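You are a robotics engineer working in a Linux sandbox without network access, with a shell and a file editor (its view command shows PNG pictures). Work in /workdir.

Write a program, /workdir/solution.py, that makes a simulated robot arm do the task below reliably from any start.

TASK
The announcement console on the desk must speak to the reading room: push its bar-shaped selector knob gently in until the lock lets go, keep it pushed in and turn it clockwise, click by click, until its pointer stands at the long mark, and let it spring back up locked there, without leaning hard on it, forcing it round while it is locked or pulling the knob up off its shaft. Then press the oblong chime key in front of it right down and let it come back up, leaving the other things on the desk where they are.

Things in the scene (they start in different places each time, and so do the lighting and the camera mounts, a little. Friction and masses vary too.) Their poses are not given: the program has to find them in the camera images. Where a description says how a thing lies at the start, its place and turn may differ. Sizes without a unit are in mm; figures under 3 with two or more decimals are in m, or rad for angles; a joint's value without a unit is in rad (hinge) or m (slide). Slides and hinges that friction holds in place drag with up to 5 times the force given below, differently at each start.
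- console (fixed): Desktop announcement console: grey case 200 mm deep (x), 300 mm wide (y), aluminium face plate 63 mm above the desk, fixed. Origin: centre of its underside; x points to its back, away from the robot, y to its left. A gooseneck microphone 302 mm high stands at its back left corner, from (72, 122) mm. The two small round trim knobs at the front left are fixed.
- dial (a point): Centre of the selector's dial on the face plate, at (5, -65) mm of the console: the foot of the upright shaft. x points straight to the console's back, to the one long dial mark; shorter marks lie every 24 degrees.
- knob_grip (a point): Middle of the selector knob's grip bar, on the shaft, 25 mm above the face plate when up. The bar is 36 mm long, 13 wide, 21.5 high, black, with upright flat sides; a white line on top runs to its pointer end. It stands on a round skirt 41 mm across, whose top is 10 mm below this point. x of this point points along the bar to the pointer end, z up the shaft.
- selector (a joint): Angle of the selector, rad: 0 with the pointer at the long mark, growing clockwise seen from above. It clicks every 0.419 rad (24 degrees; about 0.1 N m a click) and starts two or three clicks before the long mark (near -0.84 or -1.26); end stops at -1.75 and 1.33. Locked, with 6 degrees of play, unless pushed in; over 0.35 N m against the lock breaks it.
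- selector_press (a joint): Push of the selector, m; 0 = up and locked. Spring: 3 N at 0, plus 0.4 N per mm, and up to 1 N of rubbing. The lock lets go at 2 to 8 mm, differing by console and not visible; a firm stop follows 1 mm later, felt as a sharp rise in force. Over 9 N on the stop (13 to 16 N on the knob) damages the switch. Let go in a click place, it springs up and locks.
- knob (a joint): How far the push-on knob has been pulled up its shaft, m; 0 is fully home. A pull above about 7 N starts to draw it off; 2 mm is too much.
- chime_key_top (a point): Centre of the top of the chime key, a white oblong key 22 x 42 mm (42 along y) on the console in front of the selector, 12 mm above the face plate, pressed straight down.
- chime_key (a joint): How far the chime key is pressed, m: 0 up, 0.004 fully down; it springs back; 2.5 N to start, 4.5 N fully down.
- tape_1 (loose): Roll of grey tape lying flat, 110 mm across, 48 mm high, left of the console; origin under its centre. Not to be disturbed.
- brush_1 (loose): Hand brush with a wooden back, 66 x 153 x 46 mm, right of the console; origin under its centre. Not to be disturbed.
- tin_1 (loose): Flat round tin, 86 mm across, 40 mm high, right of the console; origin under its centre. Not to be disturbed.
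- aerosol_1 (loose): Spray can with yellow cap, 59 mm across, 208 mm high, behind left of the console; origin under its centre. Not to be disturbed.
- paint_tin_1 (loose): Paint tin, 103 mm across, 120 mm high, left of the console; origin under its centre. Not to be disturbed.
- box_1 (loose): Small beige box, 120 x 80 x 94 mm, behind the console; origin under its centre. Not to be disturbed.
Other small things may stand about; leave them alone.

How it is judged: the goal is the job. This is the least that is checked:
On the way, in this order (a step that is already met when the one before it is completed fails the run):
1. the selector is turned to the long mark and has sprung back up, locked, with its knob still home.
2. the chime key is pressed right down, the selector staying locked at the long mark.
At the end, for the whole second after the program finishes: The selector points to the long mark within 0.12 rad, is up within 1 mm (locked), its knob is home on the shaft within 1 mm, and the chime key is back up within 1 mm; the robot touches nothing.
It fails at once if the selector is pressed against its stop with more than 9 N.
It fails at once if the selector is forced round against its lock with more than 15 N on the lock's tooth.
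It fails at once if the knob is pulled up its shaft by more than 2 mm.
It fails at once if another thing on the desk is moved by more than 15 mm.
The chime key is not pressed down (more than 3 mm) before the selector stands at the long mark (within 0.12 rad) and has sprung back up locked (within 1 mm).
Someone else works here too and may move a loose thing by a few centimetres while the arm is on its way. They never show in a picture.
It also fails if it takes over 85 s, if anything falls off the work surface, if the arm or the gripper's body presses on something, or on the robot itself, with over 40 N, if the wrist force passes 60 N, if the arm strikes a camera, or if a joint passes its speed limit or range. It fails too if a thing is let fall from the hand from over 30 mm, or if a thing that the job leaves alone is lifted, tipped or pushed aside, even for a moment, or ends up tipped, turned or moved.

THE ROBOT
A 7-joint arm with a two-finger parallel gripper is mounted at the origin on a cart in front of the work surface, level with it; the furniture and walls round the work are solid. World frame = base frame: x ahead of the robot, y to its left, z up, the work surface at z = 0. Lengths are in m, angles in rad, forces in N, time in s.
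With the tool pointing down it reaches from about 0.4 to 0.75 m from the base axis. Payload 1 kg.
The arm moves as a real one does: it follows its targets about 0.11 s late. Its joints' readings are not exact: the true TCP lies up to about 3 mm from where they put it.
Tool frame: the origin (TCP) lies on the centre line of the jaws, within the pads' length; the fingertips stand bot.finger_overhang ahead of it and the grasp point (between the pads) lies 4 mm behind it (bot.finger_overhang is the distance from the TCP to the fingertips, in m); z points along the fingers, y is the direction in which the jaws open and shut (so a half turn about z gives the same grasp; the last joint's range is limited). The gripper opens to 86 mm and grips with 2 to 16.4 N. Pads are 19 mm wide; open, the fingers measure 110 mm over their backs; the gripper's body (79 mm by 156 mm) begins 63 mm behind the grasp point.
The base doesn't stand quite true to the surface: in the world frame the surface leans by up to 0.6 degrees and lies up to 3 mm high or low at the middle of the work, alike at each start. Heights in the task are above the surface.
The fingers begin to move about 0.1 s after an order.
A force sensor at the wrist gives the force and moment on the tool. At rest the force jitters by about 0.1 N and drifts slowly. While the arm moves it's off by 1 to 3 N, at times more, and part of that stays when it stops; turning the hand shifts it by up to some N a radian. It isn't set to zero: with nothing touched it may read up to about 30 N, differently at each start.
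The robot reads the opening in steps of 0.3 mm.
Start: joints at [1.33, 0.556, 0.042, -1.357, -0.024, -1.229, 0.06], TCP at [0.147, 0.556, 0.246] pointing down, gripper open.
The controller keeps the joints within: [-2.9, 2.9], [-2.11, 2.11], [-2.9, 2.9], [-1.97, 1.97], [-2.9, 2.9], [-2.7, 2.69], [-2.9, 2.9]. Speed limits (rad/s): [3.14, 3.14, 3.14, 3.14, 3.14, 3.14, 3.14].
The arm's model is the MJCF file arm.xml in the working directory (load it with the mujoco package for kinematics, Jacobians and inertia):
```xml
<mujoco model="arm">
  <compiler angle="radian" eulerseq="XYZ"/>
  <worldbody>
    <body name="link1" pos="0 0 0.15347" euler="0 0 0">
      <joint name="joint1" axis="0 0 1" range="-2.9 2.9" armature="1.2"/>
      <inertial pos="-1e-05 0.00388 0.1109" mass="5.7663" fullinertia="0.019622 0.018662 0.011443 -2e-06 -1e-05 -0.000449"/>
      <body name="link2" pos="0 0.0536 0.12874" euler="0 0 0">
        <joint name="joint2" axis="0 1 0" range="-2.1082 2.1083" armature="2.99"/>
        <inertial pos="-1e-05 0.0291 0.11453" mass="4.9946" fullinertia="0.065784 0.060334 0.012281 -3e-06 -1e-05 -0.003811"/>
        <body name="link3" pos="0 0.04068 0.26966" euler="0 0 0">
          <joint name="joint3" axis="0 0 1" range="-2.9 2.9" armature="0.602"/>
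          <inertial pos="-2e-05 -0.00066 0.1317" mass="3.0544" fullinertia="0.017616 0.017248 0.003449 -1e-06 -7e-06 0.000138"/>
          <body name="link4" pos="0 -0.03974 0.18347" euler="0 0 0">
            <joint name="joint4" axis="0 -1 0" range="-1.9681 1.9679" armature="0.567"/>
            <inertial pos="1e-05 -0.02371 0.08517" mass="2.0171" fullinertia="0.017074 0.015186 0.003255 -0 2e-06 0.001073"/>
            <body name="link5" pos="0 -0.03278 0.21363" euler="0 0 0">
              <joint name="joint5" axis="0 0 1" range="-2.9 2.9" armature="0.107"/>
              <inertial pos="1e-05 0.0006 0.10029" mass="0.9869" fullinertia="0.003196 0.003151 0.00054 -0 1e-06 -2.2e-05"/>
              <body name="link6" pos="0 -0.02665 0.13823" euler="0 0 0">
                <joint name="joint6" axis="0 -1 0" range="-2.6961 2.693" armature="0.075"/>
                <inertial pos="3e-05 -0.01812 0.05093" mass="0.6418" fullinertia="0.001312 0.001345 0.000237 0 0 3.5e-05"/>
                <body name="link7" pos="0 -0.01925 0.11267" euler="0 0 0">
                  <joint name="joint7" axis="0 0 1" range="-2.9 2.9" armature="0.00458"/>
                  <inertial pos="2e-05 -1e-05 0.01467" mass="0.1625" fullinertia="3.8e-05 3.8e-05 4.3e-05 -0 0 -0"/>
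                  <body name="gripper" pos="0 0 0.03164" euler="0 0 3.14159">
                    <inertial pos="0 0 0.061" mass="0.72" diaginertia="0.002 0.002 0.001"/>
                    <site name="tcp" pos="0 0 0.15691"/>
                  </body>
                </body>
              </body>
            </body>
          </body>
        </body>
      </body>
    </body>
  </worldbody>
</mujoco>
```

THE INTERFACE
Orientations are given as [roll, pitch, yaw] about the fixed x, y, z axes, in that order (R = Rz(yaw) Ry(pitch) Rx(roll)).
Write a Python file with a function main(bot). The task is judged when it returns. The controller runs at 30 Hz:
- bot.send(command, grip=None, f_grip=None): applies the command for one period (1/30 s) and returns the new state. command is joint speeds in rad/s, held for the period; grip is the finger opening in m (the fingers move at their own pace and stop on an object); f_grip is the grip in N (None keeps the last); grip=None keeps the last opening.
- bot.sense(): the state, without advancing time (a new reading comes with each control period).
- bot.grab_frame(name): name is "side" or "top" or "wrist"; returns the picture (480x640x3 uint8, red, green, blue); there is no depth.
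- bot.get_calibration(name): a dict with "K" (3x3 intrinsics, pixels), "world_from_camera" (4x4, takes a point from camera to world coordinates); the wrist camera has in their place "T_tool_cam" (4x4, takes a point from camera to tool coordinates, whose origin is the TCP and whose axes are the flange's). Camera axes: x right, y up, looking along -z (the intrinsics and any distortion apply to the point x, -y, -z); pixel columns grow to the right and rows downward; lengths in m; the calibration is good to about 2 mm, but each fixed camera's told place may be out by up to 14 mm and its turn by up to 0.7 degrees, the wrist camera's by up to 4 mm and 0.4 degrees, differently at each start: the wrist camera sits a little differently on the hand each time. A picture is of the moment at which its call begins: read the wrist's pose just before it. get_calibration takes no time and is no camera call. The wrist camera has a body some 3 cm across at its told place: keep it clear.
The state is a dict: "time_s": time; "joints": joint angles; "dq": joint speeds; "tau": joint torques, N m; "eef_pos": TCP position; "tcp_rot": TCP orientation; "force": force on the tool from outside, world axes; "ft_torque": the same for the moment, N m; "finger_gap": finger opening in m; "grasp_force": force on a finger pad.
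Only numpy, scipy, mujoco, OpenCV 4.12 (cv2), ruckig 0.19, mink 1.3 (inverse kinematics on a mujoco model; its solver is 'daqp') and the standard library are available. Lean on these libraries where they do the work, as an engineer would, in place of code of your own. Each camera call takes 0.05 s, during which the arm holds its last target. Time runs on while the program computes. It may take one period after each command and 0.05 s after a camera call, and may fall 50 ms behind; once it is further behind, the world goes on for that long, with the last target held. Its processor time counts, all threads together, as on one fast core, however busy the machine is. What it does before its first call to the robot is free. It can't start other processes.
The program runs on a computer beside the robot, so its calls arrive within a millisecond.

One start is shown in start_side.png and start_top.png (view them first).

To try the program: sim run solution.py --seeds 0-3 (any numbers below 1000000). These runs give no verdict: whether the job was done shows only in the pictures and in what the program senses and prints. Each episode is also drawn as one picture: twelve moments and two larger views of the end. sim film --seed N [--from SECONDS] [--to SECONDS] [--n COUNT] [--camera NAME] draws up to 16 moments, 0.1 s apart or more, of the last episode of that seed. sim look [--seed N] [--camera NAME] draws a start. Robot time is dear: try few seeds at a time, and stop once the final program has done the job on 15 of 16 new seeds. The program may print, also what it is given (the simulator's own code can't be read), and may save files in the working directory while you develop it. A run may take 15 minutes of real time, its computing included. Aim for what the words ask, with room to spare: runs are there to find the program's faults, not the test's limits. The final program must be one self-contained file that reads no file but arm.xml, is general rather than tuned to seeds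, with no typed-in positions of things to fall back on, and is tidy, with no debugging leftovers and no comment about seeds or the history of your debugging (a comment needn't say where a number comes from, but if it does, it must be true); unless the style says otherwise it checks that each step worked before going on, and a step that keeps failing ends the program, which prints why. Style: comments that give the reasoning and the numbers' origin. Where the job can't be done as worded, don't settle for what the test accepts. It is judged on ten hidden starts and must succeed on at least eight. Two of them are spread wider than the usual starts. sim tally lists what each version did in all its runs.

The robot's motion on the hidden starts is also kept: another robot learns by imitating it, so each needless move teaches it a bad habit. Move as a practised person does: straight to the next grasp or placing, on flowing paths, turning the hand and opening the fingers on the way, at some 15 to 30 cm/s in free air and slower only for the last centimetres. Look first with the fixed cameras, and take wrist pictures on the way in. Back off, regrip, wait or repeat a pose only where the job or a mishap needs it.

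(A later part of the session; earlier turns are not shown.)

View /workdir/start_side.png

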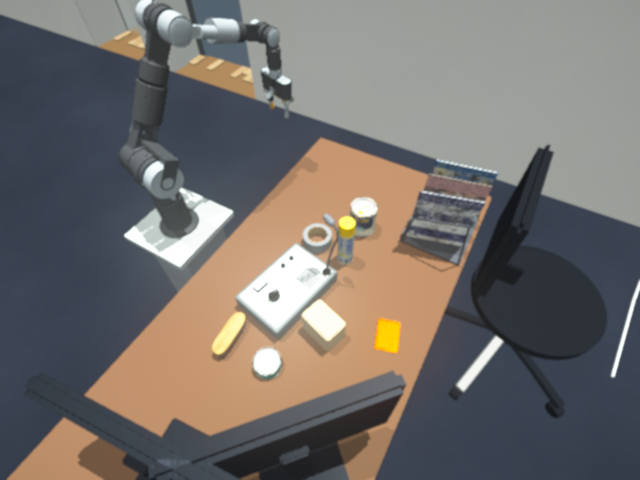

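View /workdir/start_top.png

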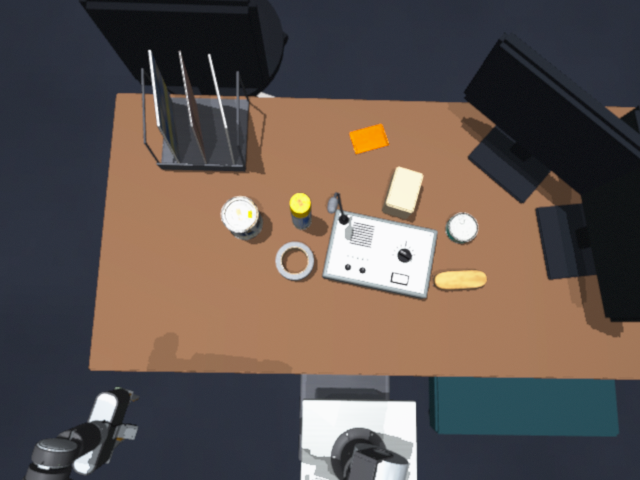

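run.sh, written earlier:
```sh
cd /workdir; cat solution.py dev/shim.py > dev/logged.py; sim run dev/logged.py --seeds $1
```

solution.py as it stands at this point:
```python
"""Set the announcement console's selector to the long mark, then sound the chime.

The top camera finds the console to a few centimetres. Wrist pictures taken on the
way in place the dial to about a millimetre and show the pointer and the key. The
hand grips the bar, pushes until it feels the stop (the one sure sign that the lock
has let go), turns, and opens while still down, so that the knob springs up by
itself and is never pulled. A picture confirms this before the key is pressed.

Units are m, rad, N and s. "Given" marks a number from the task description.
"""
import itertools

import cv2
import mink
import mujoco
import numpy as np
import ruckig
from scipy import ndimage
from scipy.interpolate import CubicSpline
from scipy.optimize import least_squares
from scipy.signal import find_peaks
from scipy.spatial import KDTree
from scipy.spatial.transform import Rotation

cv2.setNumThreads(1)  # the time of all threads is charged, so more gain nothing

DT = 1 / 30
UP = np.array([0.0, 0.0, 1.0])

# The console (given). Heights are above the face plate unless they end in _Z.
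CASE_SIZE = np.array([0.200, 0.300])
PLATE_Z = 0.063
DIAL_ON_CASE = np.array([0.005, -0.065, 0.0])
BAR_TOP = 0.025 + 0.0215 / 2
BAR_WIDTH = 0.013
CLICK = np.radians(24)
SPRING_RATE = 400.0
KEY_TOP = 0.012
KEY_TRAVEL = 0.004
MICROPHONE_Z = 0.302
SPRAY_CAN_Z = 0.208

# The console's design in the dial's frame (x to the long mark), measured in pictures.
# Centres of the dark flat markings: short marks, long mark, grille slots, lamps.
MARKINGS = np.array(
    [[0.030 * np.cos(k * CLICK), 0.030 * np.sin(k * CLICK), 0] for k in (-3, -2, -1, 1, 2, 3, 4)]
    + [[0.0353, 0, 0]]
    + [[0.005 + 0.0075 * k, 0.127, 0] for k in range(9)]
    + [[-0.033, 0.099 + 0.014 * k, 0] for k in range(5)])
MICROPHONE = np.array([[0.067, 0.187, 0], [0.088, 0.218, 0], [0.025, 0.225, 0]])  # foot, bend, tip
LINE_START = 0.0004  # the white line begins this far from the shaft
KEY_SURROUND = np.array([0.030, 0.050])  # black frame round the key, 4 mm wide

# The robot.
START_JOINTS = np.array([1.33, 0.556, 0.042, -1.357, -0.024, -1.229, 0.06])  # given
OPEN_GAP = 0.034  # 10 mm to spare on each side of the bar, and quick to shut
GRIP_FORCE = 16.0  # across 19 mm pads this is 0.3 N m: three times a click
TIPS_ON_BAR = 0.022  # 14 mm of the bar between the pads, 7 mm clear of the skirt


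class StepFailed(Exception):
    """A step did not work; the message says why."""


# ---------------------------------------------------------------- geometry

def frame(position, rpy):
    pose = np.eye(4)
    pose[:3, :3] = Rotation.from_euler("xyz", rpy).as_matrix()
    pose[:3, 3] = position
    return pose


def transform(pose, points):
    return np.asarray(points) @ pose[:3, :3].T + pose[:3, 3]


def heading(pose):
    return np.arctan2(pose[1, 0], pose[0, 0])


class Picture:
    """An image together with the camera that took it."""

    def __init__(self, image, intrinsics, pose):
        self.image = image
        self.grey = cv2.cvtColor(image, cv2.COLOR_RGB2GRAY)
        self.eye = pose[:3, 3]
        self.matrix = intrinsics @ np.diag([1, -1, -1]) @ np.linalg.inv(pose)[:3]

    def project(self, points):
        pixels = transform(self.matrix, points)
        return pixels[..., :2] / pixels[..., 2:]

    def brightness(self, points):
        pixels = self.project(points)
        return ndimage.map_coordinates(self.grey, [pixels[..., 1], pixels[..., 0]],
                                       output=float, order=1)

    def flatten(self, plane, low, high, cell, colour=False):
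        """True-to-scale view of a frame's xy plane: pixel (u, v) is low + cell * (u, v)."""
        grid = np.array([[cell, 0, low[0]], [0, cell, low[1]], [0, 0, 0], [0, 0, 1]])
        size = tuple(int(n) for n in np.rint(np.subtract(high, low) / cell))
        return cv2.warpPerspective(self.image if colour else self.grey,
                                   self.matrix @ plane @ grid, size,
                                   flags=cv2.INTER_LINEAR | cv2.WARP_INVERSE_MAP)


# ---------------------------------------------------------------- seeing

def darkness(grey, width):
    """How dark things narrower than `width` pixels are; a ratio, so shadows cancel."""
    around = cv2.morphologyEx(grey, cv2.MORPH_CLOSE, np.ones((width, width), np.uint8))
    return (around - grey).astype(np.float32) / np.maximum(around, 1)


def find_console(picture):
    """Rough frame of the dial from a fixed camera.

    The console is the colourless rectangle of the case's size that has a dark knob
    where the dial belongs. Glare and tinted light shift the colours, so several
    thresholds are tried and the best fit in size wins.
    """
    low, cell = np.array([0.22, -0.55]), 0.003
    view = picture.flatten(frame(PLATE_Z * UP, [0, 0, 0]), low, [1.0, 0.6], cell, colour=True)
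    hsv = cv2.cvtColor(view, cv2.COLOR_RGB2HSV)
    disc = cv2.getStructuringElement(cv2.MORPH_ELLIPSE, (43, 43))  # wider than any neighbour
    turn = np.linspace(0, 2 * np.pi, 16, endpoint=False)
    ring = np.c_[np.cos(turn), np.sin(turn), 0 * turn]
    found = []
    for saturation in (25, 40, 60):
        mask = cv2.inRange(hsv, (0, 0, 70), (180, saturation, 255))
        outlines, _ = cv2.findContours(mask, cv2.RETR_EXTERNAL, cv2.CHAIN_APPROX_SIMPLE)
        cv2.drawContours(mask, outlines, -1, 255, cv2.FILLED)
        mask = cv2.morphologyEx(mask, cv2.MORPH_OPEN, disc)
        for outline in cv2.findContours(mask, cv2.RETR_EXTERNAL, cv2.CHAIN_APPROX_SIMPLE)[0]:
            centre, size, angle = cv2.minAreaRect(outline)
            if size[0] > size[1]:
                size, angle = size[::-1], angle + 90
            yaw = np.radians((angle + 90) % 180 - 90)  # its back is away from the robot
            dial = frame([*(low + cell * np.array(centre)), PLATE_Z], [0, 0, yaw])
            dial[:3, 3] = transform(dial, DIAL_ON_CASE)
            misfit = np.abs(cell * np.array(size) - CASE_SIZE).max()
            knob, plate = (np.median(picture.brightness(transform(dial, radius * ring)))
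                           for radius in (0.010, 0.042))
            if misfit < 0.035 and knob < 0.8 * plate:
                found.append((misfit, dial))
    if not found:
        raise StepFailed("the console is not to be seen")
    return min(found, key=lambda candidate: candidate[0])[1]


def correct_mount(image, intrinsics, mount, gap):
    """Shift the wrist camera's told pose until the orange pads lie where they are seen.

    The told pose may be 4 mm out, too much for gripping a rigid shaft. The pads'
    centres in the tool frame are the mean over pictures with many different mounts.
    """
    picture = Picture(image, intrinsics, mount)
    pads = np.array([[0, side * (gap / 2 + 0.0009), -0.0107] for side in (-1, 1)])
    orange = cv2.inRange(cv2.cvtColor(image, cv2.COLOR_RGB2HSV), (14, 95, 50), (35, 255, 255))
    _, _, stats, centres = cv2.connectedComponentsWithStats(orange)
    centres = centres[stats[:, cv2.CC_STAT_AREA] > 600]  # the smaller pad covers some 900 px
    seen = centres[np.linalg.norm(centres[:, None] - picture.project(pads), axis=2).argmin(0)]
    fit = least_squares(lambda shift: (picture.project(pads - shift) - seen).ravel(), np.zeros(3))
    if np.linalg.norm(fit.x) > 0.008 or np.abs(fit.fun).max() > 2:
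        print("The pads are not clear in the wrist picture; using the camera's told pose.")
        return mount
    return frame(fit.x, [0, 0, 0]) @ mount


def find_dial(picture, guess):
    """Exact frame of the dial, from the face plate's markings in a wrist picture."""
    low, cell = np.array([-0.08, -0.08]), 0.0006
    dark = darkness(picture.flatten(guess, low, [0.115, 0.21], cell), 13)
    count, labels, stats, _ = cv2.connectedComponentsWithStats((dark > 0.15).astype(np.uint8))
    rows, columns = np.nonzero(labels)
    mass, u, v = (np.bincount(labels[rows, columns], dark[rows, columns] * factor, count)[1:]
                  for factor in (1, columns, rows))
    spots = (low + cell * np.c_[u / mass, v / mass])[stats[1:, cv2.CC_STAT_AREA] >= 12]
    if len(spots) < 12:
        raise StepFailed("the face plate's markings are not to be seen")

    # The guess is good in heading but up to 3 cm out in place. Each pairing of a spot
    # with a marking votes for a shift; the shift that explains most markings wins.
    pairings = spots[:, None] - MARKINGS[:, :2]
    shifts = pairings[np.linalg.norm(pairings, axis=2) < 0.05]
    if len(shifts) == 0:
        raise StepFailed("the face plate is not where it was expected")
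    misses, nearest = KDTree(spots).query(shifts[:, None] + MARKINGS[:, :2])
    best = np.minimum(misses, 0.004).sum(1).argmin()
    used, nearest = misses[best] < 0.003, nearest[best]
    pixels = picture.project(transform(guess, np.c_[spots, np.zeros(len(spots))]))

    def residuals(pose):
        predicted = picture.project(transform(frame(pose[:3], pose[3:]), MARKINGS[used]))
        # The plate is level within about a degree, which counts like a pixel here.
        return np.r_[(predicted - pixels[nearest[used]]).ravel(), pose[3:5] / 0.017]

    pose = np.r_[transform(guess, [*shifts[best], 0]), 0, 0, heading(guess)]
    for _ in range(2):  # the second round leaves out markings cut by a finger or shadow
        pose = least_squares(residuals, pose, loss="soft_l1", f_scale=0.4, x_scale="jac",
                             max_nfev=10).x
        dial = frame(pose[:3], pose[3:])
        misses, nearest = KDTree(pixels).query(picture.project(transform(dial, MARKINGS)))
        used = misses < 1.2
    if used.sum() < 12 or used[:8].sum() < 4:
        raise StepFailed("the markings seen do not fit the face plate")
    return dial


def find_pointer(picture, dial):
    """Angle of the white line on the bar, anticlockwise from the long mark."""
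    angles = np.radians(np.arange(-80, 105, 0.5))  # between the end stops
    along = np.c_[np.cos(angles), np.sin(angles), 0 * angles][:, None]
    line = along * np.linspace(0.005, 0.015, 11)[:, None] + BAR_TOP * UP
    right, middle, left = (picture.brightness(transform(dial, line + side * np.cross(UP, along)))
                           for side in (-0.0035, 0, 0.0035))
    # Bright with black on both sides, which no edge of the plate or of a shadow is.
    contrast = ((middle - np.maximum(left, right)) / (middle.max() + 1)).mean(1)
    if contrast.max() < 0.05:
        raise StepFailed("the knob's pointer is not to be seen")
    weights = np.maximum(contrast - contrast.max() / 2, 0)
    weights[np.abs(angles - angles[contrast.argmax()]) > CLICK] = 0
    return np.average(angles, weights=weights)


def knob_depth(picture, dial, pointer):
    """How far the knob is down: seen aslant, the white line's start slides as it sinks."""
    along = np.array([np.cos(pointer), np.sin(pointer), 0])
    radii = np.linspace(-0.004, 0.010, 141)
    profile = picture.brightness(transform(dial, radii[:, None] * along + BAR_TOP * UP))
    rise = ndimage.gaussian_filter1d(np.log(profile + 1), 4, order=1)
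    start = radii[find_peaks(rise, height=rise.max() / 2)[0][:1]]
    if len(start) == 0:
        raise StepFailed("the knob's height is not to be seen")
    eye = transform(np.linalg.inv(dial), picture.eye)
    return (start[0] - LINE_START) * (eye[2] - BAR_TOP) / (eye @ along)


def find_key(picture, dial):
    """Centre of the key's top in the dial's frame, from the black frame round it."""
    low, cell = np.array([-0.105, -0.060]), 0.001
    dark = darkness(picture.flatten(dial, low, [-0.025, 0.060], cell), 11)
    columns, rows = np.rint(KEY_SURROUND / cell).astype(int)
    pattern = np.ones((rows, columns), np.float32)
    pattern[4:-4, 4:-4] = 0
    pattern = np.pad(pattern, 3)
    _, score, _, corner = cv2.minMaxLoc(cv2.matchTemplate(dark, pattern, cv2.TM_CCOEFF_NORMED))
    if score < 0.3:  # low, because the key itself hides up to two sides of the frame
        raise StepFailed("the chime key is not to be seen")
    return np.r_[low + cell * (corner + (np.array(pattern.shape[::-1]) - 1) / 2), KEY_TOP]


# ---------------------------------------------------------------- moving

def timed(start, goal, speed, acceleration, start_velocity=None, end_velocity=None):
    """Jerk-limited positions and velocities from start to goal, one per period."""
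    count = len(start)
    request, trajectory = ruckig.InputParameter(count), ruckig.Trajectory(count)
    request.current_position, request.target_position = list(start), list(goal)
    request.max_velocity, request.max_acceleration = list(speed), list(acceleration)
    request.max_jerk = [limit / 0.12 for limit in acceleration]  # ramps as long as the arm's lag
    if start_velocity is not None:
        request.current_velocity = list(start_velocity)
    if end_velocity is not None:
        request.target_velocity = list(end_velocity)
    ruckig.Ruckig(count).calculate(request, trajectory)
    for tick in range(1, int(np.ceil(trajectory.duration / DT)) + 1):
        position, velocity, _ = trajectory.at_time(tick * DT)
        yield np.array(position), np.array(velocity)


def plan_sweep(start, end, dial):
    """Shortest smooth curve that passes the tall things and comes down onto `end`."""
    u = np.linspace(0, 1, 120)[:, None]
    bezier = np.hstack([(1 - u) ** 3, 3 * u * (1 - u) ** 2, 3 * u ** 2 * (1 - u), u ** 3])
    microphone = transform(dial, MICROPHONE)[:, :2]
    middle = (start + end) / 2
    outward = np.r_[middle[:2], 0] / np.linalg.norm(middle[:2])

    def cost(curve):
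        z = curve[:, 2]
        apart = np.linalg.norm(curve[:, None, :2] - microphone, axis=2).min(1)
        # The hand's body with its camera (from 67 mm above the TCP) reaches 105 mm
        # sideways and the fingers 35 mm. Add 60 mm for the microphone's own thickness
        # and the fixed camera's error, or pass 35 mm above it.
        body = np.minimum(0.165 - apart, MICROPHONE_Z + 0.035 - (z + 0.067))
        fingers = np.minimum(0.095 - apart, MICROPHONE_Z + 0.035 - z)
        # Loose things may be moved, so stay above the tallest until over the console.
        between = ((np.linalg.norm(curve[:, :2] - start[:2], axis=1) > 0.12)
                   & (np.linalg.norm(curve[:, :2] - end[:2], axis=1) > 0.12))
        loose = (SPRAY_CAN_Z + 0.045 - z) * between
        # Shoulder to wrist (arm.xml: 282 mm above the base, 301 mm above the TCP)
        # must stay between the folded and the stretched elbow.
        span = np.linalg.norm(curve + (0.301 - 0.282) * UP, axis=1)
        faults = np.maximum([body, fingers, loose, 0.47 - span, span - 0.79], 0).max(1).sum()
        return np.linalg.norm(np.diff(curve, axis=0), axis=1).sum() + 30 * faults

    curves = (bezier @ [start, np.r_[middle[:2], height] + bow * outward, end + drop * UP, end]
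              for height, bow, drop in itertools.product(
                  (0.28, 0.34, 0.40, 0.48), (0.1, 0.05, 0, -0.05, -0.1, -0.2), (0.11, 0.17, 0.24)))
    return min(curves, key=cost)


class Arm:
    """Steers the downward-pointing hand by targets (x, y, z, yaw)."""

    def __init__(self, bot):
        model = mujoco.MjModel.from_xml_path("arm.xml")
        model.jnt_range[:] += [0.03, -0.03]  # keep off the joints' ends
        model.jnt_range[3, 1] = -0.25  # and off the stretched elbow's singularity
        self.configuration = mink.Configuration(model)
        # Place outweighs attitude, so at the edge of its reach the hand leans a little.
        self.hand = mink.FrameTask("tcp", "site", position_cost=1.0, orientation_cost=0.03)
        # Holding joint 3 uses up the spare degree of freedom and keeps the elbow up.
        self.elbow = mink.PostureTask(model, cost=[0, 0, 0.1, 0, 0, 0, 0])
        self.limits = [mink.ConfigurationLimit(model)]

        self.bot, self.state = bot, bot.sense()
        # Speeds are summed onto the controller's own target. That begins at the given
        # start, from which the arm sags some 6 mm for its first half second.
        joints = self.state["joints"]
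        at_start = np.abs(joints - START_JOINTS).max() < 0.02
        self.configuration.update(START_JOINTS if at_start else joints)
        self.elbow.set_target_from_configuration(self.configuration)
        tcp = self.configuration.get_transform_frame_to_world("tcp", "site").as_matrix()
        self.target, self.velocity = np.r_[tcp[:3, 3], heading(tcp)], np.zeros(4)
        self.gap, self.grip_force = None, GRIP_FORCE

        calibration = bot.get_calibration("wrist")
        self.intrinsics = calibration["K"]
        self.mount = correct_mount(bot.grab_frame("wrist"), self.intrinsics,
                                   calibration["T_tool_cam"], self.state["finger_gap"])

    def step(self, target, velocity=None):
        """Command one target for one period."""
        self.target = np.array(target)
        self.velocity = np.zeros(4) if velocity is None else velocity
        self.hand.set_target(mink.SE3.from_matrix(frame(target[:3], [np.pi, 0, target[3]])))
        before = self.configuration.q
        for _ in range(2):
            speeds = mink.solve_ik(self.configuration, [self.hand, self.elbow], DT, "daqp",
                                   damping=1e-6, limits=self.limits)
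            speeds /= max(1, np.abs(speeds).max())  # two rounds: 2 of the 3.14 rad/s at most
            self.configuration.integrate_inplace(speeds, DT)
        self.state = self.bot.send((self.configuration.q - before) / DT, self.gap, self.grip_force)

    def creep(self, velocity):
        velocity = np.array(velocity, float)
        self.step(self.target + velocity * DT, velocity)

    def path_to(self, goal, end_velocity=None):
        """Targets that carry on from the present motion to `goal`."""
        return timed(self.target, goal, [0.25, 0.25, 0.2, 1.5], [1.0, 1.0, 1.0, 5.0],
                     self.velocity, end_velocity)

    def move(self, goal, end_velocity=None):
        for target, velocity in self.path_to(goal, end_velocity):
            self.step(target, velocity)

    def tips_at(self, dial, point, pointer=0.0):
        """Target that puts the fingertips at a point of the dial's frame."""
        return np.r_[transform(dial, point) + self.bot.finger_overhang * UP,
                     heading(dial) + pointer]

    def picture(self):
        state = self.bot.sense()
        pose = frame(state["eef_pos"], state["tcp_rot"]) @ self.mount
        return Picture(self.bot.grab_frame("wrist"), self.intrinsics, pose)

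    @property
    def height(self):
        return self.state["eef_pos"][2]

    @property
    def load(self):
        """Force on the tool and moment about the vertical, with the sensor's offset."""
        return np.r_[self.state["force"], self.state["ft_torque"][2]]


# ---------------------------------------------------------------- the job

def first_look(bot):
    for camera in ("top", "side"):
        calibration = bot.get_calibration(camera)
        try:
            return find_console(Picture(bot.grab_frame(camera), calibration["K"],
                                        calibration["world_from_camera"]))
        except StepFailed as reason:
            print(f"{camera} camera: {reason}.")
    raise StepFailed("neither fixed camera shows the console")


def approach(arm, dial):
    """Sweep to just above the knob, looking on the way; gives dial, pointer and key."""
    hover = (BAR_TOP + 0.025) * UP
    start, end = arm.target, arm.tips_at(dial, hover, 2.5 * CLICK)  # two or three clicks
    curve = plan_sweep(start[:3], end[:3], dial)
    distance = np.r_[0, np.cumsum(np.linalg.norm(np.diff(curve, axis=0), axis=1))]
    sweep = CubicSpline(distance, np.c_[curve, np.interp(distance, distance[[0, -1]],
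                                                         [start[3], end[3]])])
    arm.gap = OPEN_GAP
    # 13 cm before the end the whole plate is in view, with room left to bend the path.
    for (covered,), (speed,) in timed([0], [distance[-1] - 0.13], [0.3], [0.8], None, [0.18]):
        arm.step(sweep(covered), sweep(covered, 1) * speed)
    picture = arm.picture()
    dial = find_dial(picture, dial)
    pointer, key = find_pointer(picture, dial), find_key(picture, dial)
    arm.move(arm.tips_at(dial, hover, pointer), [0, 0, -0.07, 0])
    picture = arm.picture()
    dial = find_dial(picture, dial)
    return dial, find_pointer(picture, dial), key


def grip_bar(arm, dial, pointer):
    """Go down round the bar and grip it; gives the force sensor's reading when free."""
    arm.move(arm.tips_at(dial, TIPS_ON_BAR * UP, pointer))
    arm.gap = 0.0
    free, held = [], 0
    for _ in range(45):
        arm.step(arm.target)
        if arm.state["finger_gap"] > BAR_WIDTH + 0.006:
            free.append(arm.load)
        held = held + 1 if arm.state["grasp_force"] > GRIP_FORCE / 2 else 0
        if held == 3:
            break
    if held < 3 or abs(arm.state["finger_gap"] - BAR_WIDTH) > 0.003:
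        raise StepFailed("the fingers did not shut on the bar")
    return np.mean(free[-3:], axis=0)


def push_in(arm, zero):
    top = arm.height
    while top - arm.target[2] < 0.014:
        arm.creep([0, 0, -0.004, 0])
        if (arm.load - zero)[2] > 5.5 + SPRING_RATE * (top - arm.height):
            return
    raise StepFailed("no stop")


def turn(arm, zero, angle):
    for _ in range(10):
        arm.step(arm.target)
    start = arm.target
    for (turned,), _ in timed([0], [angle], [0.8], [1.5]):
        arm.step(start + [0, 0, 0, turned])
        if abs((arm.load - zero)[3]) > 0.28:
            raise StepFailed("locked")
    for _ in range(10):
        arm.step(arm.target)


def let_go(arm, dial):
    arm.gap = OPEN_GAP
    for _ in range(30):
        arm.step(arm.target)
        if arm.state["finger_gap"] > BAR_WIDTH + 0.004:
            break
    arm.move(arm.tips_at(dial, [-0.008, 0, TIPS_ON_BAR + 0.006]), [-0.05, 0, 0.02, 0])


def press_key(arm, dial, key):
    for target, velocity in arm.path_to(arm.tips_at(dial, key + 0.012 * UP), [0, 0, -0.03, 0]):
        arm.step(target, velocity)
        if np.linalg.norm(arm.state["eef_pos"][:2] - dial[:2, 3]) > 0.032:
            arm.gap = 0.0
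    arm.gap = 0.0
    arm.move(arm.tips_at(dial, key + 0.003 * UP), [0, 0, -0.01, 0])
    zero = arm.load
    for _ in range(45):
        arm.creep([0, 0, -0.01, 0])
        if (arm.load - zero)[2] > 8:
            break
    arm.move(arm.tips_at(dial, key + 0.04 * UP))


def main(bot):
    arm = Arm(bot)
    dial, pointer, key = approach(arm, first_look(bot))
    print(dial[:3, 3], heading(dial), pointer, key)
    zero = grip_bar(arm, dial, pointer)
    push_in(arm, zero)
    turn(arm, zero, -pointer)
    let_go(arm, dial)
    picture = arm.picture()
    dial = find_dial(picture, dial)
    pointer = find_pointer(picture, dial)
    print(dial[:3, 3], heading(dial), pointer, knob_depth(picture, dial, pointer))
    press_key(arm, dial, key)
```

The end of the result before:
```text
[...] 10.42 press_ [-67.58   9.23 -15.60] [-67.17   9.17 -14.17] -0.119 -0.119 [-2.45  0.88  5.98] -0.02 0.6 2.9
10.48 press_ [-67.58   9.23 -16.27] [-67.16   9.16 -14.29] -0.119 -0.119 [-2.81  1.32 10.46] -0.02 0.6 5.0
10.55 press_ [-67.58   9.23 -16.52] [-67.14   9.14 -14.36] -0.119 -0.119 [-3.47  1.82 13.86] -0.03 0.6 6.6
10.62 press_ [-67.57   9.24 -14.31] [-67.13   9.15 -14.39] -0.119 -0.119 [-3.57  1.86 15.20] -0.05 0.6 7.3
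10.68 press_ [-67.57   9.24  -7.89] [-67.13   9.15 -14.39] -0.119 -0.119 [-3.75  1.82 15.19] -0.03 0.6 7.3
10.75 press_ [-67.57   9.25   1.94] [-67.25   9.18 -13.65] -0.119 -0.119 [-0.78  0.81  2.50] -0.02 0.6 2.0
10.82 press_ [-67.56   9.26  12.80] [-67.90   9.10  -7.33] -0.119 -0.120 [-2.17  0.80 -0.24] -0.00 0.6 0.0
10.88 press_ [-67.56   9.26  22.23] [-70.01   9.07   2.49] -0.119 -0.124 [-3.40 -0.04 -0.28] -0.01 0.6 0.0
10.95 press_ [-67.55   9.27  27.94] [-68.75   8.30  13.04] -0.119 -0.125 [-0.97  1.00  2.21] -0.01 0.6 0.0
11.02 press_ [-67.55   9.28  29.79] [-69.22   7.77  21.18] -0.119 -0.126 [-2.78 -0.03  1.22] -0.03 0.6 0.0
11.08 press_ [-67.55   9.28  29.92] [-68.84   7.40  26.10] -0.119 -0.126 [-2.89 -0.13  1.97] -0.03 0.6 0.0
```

```bash
cd /workdir; cat > dev/ed.py <<'EOF'
s=open('solution.py').read()
def rep(a,b):
    global s
    assert s.count(a)==1,a; s=s.replace(a,b)
rep('''def find_key(picture, dial):
    """Centre of the key's top in the dial's frame, from the black frame round it."""
    low, cell = np.array([-0.105, -0.060]), 0.001
    dark = darkness(picture.flatten(dial, low, [-0.025, 0.060], cell), 11)
''','''def find_key(views):
    """Centre of the key's top in the dial's frame, from the black frame round it."""
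    low, cell = np.array([-0.105, -0.060]), 0.001
    # A finger hides a different part of the frame in each view, so all are averaged.
    dark = np.mean([darkness(view.picture.flatten(view.dial, low, [-0.025, 0.060], cell), 11)
                    for view in views], axis=0)
''')
rep('import itertools\n','import itertools\nfrom collections import namedtuple\n')
rep('''

class StepFailed''','''
View = namedtuple("View", "picture dial pointer")  # a wrist picture and what it shows


class StepFailed''')
rep('SPRING_RATE = 400.0\n','SPRING_START = 4.0  # 3 N of preload and up to 1 N of rubbing\nSPRING_RATE = 400.0\n')
rep('''    def path_to(self, goal, end_velocity=None):
        """Targets that carry on from the present motion to `goal`."""
        return timed(self.target, goal, [0.25, 0.25, 0.2, 1.5], [1.0, 1.0, 1.0, 5.0],
                     self.velocity, end_velocity)

    def move(self, goal, end_velocity=None):
        for target, velocity in self.path_to(goal, end_velocity):''','''    def path_to(self, goal, end_velocity=None, speed=0.22):
        """Targets that carry on from the present motion to `goal`."""
        # Braking at 1 m/s^2 was seen to swing the hand 6 mm past its line.
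        return timed(self.target, goal, [speed, speed, speed, 1.5], [0.5, 0.5, 0.6, 4.0],
                     self.velocity, end_velocity)

    def move(self, goal, end_velocity=None):
        for target, velocity in self.path_to(goal, end_velocity):''')
rep("        # Braking at 1 m/s^2 was seen to swing the hand 6 mm past its line.\n","        # Mild accelerations, since the springy arm swings past its line when braked hard.\n")
s=s[:s.index('def approach(')]+'''def look(arm, guess):
    """Read the dial without stopping; only if that fails, try other viewpoints at rest."""
    for viewpoint in (None, (0.11, 2 * CLICK), (0.15, 0.0)):
        if viewpoint:
            arm.move(arm.tips_at(guess, viewpoint[0] * UP, viewpoint[1]))
        picture = arm.picture()
        try:
            dial = find_dial(picture, guess)
            return View(picture, dial, find_pointer(picture, dial))
        except StepFailed as reason:
            print(f"wrist camera: {reason}.")
    raise StepFailed("the wrist camera cannot read the dial")


def click_place(view):
    """The pointer's click. Gripping at this angle centres the knob in the lock's play."""
    return CLICK * round(view.pointer / CLICK)


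def sweep_in(arm, dial):
    """Sweep towards the knob, narrowing the fingers and turning the hand on the way."""
    start, end = arm.target, arm.tips_at(dial, HOVER * UP, 2.5 * CLICK)  # two or three clicks
    curve = plan_sweep(start[:3], end[:3], dial)
    distance = np.r_[0, np.cumsum(np.linalg.norm(np.diff(curve, axis=0), axis=1))]
    yaw = np.interp(distance, distance[[0, -1]], [start[3], end[3]])
    sweep = CubicSpline(distance, np.c_[curve, yaw])
    arm.gap = OPEN_GAP
    # Hand over, still moving, 12 cm before the end: the plate is then in view, and
    # there is room left to bend the path by the fixed camera's error.
    for (covered,), (speed,) in timed([0], [distance[-1] - 0.12], [0.3], [0.8], None, [0.16]):
        arm.step(sweep(covered), sweep(covered, 1) * speed)


def grip_bar(arm, view):
    """Go down round the bar and grip it; gives the force sensor's reading when free."""
    before = arm.load
    goal = arm.tips_at(view.dial, TIPS_ON_BAR * UP, click_place(view))
    for target, velocity in arm.path_to(goal, speed=DESCENT_SPEED):
        arm.step(target, velocity)
        if (arm.load - before)[2] > 7:  # more than twice the sensor's error in motion
            raise StepFailed("the fingers met something on the way down")
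    # The arm comes to rest while the fingers shut, so the last readings before they
    # touch give the sensor's zero without a pause.
    arm.gap = 0.0
    free, held = [arm.load], 0
    for _ in range(45):
        arm.step(arm.target)
        if arm.state["finger_gap"] > BAR_WIDTH + 0.004 and arm.state["grasp_force"] < 0.5:
            free.append(arm.load)
        held = held + 1 if arm.state["grasp_force"] > GRIP_FORCE / 2 else 0
        if held >= 2 and abs(arm.state["finger_gap"] - BAR_WIDTH) < 0.002:
            return np.mean(free[-3:], axis=0)
    raise StepFailed("the fingers did not shut on the bar")


def push_in(arm, zero, start_depth):
    """Push the knob down until the stop is felt; gives the spring's force there."""
    top = arm.height
    preloads, heights, felt = [SPRING_START], [top], 0
    while top - arm.target[2] < 0.016:  # 9 mm of travel at most, and the arm's own give
        travel = top - arm.height
        depth = start_depth + travel
        # The arm yields about 1 mm per 4 N and obeys 0.11 s late, so meeting the stop at
        # 3 mm/s leaves some 3 N on it. No stop comes before 3 mm: the start is quicker.
        speed = 0.006 if start_depth + top - arm.target[2] < 0.002 else 0.003
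        arm.creep([0, 0, -speed, 0])
        preload = (arm.load - zero)[2] - SPRING_RATE * depth  # constant until the stop
        excess = preload - np.median(preloads)
        stalled = heights[-1] - arm.height < 0.5 * speed * DT
        heights.append(arm.height)
        # Sensor error alone can raise the force and joint friction alone can stall the
        # hand, but only the stop does both.
        felt = felt + 1 if excess > 1.0 and stalled and depth > 0.002 else 0
        if felt >= 2 or (excess > 3.5 and depth > 0.002):
            return np.median(preloads) + SPRING_RATE * depth
        if excess > 4.5:
            raise StepFailed("the knob does not go in")
        if travel > 0.0005 and not stalled:
            preloads.append(preload)
    raise StepFailed("the knob's stop was not felt")


def turn_to_mark(arm, dial, zero, spring_force):
    """Turn the pushed-in knob through its clicks, resting lightly on the stop."""
    start, place, goal = arm.target, arm.state["eef_pos"], heading(dial)
    # The mild acceleration crosses the lock's play slowly, in time to feel it if shut.
    yaws = [yaw for (yaw,), _ in timed([start[3]], [goal], [0.9], [1.5])]
    give, on_stop = np.zeros(3), 2.0
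    for yaw in yaws + [goal] * 20:
        arm.step(np.r_[start[:3] + give, yaw])
        load, moved = arm.load - zero, arm.state["eef_pos"] - place
        if abs(load[3]) > 0.24:  # between a click (0.1 N m) and breaking the lock (0.35)
            raise StepFailed("the knob resists turning")
        # A grip a little off the shaft carries the hand round it: go along with that.
        give[:2] += 3.0 * DT * (moved[:2] - give[:2])
        # The force is noisy in motion, so it is smoothed and only used to ease off.
        # Whether the knob is still down (the lock catches 1 mm up) is told by the joints.
        on_stop += 0.25 * (load[2] - spring_force - on_stop)
        if moved[2] > 0.0003 and on_stop < 3.0:
            give[2] -= 0.003 * DT
        elif on_stop > 3.0 and arm.target[2] < arm.height:
            give[2] += 0.002 * min(on_stop - 3.0, 2.0) * DT
        if yaw == goal and abs(arm.state["tcp_rot"][2] - goal) < 0.015:
            return
    raise StepFailed("the hand did not reach the long mark")


def let_go(arm):
    """Open the fingers before rising, so that nothing can pull on the knob."""
    arm.gap = OPEN_GAP
    for _ in range(30):
        arm.step(arm.target)
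        if arm.state["grasp_force"] < 1 and arm.state["finger_gap"] > BAR_WIDTH + 0.001:
            return
    raise StepFailed("the fingers did not open")


def set_selector(arm, dial):
    """Bring the selector to the long mark, locked; gives the views taken on the way."""
    views, depth = [look(arm, dial)], 0.0
    for _ in range(3):
        arm.move(arm.tips_at(views[-1].dial, HOVER * UP, click_place(views[-1])),
                 [0, 0, -DESCENT_SPEED, 0])
        view = look(arm, views[-1].dial)
        try:
            zero = grip_bar(arm, view)
            turn_to_mark(arm, view.dial, zero, push_in(arm, zero, depth))
        except StepFailed as reason:
            print(f"Letting go of the knob: {reason}.")
            let_go(arm)
            arm.move(arm.tips_at(view.dial, HOVER * UP, arm.target[3] - heading(view.dial)))
        else:
            # The bar now points away from the key, so the open fingers need only clear
            # the skirt and can slide off along it.
            let_go(arm)
            leaving = view.dial[:3, :3] @ [-0.04, 0, 0.02]
            arm.move(arm.tips_at(view.dial, [-0.008, 0, TIPS_ON_BAR + 0.006]), [*leaving, 0])
        result = look(arm, view.dial)
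        views += [view, result]
        depth = max(knob_depth(*result), 0.0)
        # A knob that has not locked stays at least 2 mm down.
        if abs(result.pointer) < 0.1 and depth < 0.0015:
            print(f"Selector locked, pointer {np.degrees(result.pointer):+.1f} degrees from the mark.")
            return views
        print(f"Pointer {result.pointer:+.2f} rad from the mark, knob {1000 * depth:.1f} mm down.")
        arm.move(arm.tips_at(result.dial, (HOVER + 0.015) * UP, arm.target[3] - heading(result.dial)))
    raise StepFailed("the selector would not lock at the long mark")


def press_key(arm, dial, key):
    """One stroke on the key with shut fingers; gives how far it went down under them."""
    speed = 0.01  # with the arm's lag, this ends the stroke at about 13 N
    for target, velocity in arm.path_to(arm.tips_at(dial, key + 0.012 * UP), [0, 0, -0.03, 0]):
        arm.step(target, velocity)
        # Half the bar and half a pad are 28 mm; beyond that the fingers may shut.
        if np.linalg.norm(arm.state["eef_pos"][:2] - dial[:2, 3]) > 0.030:
            arm.gap = 0.0
    arm.move(arm.tips_at(dial, key + 0.003 * UP), [0, 0, -speed, 0])
    forces, heights = [], []
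    lowest = arm.tips_at(dial, key - (KEY_TRAVEL + 0.007) * UP)[2]  # 7 mm for error and give
    travel = 0.0
    while arm.target[2] > lowest:
        arm.creep([0, 0, -speed, 0])
        forces.append(arm.load[2])
        heights.append(arm.height)
        pressing = np.array(forces) - np.median(forces[:5])  # the first readings are in free air
        if pressing[-1] > 6.5:  # 2 N more than the spring gives when fully down
            travel = heights[np.flatnonzero(pressing < 1.25)[-1]] - arm.height
            break
    arm.move(arm.tips_at(dial, key + 0.035 * UP))
    return travel


def sound_chime(arm, views):
    for _ in range(2):
        travel = press_key(arm, views[-1].dial, find_key(views))
        print(f"Chime key pressed {1000 * travel:.1f} mm.")
        if travel > 0.8 * KEY_TRAVEL:
            return
    raise StepFailed("the chime key would not go right down")


def main(bot):
    try:
        arm = Arm(bot)
        dial = first_look(bot)
        sweep_in(arm, dial)
        sound_chime(arm, set_selector(arm, dial))
    except StepFailed as reason:
        print(f"Stopped: {reason}.")
'''
rep("7 mm clear of the skirt\n","7 mm clear of the skirt\nHOVER = BAR_TOP + 0.030  # the fingertips' height at the last picture before the grip\nDESCENT_SPEED = 0.09  # from there down\n")
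rep('''    preloads, heights, felt = [SPRING_START], [top], 0''','''    preloads, felt = [SPRING_START], 0''')
rep('''        stalled = heights[-1] - arm.height < 0.5 * speed * DT
        heights.append(arm.height)
''','''        stalled = top - arm.height - travel < 0.5 * speed * DT
''')
rep("self.gap, self.grip_force = None, GRIP_FORCE","self.gap = None")
rep("self.gap, self.grip_force)","self.gap, GRIP_FORCE)")
open('solution.py','w').write(s)
EOF
python dev/ed.py
cat > dev/sum.py <<'E'
import sys,pickle,glob,os; sys.path.insert(0,'.')
from solution import *
np.set_printoptions(precision=1,suppress=True,linewidth=250,floatmode='fixed',sign=' ')
fs=sorted(glob.glob('dev/log_*'),key=os.path.getmtime)[-int(sys.argv[1]):]; rows=[]
for f in fs:
    log,pics=pickle.load(open(f,'rb')); T=lambda t:[l for l in log if l['tag']==t]
    c=pics[0][3]; m=correct_mount(pics[0][2],c['K'],c['T_tool_cam'],.085544)
    g=D=find_console(Picture(pics[1][2],pics[1][3]['K'],pics[1][3]['world_from_camera'])); V=[]
    rows.append(np.hstack([p[2][...,::-1] for p in (pics[2],pics[3],pics[-1])]))
    for n,s,im,_ in pics[2:]:
        p=Picture(im,c['K'],frame(s['eef_pos'],s['tcp_rot'])@m)
        try: D=find_dial(p,D); V.append(View(p,D,find_pointer(p,D)))
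        except StepFailed as e: print(e)
    zs=[l for l in T('grip_bar') if l['finger_gap']>.017][-3:]; z=np.mean([l['force'] for l in zs],0); zm=np.mean([l['ft_torque'][2] for l in zs])
    P,U=T('push_in'),T('turn_to_mark'); d=P[0]['eef_pos'][2]-P[-1]['eef_pos'][2]
    sp=np.median([l['force'][2]-z[2]+400*(l['eef_pos'][2]-P[-1]['eef_pos'][2]) for l in P[-15:-4]])
    F=np.array([l['force']-z for l in U]); on=np.convolve(F[:,2]-sp,np.ones(3)/3,'valid'); E=np.array([l['eef_pos']-U[0]['eef_pos'] for l in U])*1e3
    R=lambda a:np.array([[np.cos(a),-np.sin(a)],[np.sin(a),np.cos(a)]]); dR=R(U[-1]['tcp_rot'][2])-R(U[0]['tcp_rot'][2])
    print(f[8:-4],'r %.2f yaw %.2f'%(np.hypot(*D[:2,3]),heading(D)),'depth %.1f spring %.1f stop0 %.1f min %.1f max %.1f lat %.1f Mz %.2f/%.2f dz %.2f %.2f'%(d*1e3,sp,on[4],on.min(),on.max(),np.hypot(F[:,0],F[:,1]).max(),max(abs(l['ft_torque'][2]-zm) for l in T('grip_bar')[-4:]+P),max(abs(l['ft_torque'][2]-zm) for l in U),E[:,2].min(),E[:,2].max()),'ecc',np.linalg.solve(dR,E[-1,:2]),'visbias',np.linalg.solve(dR,(V[-1].dial-V[1].dial)[:2,3]*1e3),'gripoff',R(-U[0]['tcp_rot'][2])@(P[3]['eef_pos']-P[3]['tgt'][:3])[:2]*1e3)
    print('      top err',(g-D)[:2,3]*1e3,'%.1f'%np.degrees(heading(g)-heading(D)),'v1',(V[0].dial-V[1].dial)[:3,3]*1e3,'ptr',np.degrees([v.pointer for v in V]),'kd',np.array([knob_depth(*v) for v in V[1:]])*1e3,'key',find_key(V)[:2]*1e3,'gaps',np.array([x for x in np.diff([l['time_s'] for l in log]) if x>.04])*1e3)
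im=np.vstack(rows) if len(rows)<5 else cv2.resize(np.hstack([np.vstack(rows[:len(rows)//2]),np.vstack(rows[len(rows)//2:len(rows)//2*2])]),None,fx=.5,fy=.5,interpolation=cv2.INTER_AREA)
cv2.imwrite('dev/m.png',im)
E
rm dev/log_*; for s in 13 14 30 40; do sh dev/run.sh $s; done; python dev/sum.py 4
```

View /workdir/dev/m.png

```text
seed 13: ran (16.58 s)
  peaks (forces smoothed over 0.04 s; joint_speed as a share of its limit): {'wrist_N': 13.04, 'joint_speed': 0.29}
  printed:
    Letting go of the knob: the knob resists turning.
    Pointer +0.41 rad from the mark, knob 0.4 mm down.
    Selector locked, pointer +0.1 degrees from the mark.
    Chime key pressed 4.3 mm.
    dev/log_628551.pkl
seed 13 drawn, picture: /workdir/pics/film_5_13.png
1 run
seed 14: ran (12.75 s)
  peaks (forces smoothed over 0.04 s; joint_speed as a share of its limit): {'wrist_N': 12.44, 'joint_speed': 0.31}
  printed:
    Selector locked, pointer -0.3 degrees from the mark.
    Chime key pressed 4.4 mm.
    dev/log_4425.pkl
seed 14 drawn, picture: /workdir/pics/film_6_14.png
1 run
seed 30: ran (16.82 s)
  peaks (forces smoothed over 0.04 s; joint_speed as a share of its limit): {'wrist_N': 9.24, 'joint_speed': 0.31}
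  printed:
    Letting go of the knob: the knob resists turning.
    Pointer +0.42 rad from the mark, knob 0.0 mm down.
    Selector locked, pointer -0.1 degrees from the mark.
    Chime key pressed 4.1 mm.
    dev/log_737425.pkl
seed 30 drawn, picture: /workdir/pics/film_7_30.png
1 run
seed 40: ran (14.7 s)
  peaks (forces smoothed over 0.04 s; joint_speed as a share of its limit): {'wrist_N': 14.88, 'joint_speed': 0.31}
  printed:
    wrist camera: the markings seen do not fit the face plate.
    Selector locked, pointer +0.2 degrees from the mark.
    Chime key pressed 4.3 mm.
    dev/log_305582.pkl
seed 40 drawn, picture: /workdir/pics/film_8_40.png
1 run
628551 r 0.54 yaw 0.21 depth 5.6 spring 4.6 stop0 1.9 min 1.7 max 3.1 lat 3.4 Mz 0.31/0.36 dz -0.29 0.00 ecc [-0.7  0.2] visbias [-1.3 -0.6] gripoff [ 0.1  0.0]
      top err [ 13.8  10.7] -0.7 v1 [ 1.1 -0.1 -0.3] ptr [ 48.8  45.8  23.4  23.3   0.1] kd [ 0.4  0.4  0.4  0.0] key [-67.5  -0.5] gaps [ 83.3  83.4  83.3  83.3  83.3]
4425 r 0.58 yaw 0.63 depth 4.0 spring 3.8 stop0 2.6 min 2.4 max 7.8 lat 3.2 Mz 0.05/0.21 dz -0.08 0.00 ecc [-1.2 -0.0] visbias [-1.0  0.5] gripoff [-0.1 -0.5]
      top err [  2.2  17.2] 0.1 v1 [-0.4  0.0  0.2] ptr [70.0 70.7 -0.3] kd [-0.2  0.0] key [-68.5  -0.5] gaps [ 83.3  83.3  83.4]
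737425 r 0.71 yaw 0.30 depth 3.1 spring 3.3 stop0 1.9 min 1.6 max 4.5 lat 2.9 Mz 0.32/0.38 dz -0.05 0.16 ecc [-1.0  0.3] visbias [-1.0  0.2] gripoff [-0.1 -0.2]
      top err [-15.0  -3.6] -0.0 v1 [ 0.5 -0.2 -0.4] ptr [70.6 70.8 23.9 24.6 -0.1] kd [-0.6 -0.6 -0.7 -1.3] key [-67.5  -0.5] gaps [ 83.4  83.3  83.3  83.4  83.3]
the markings seen do not fit the face plate
305582 r 0.51 yaw -0.01 depth 6.1 spring 4.4 stop0 2.7 min 2.5 max 9.4 lat 4.4 Mz 0.05/0.06 dz -0.15 0.00 ecc [-2.2 -0.0] visbias [-0.7  0.7] gripoff [-0.8 -1.3]
      top err [-16.6 -10.1] -0.8 v1 [ 1.1 -1.7 -2.5] ptr [ 70.7  69.8   0.2] kd [ 0.0 -0.7] key [-68.5  -0.5] gaps [ 83.4  83.3  83.4  83.3]
```

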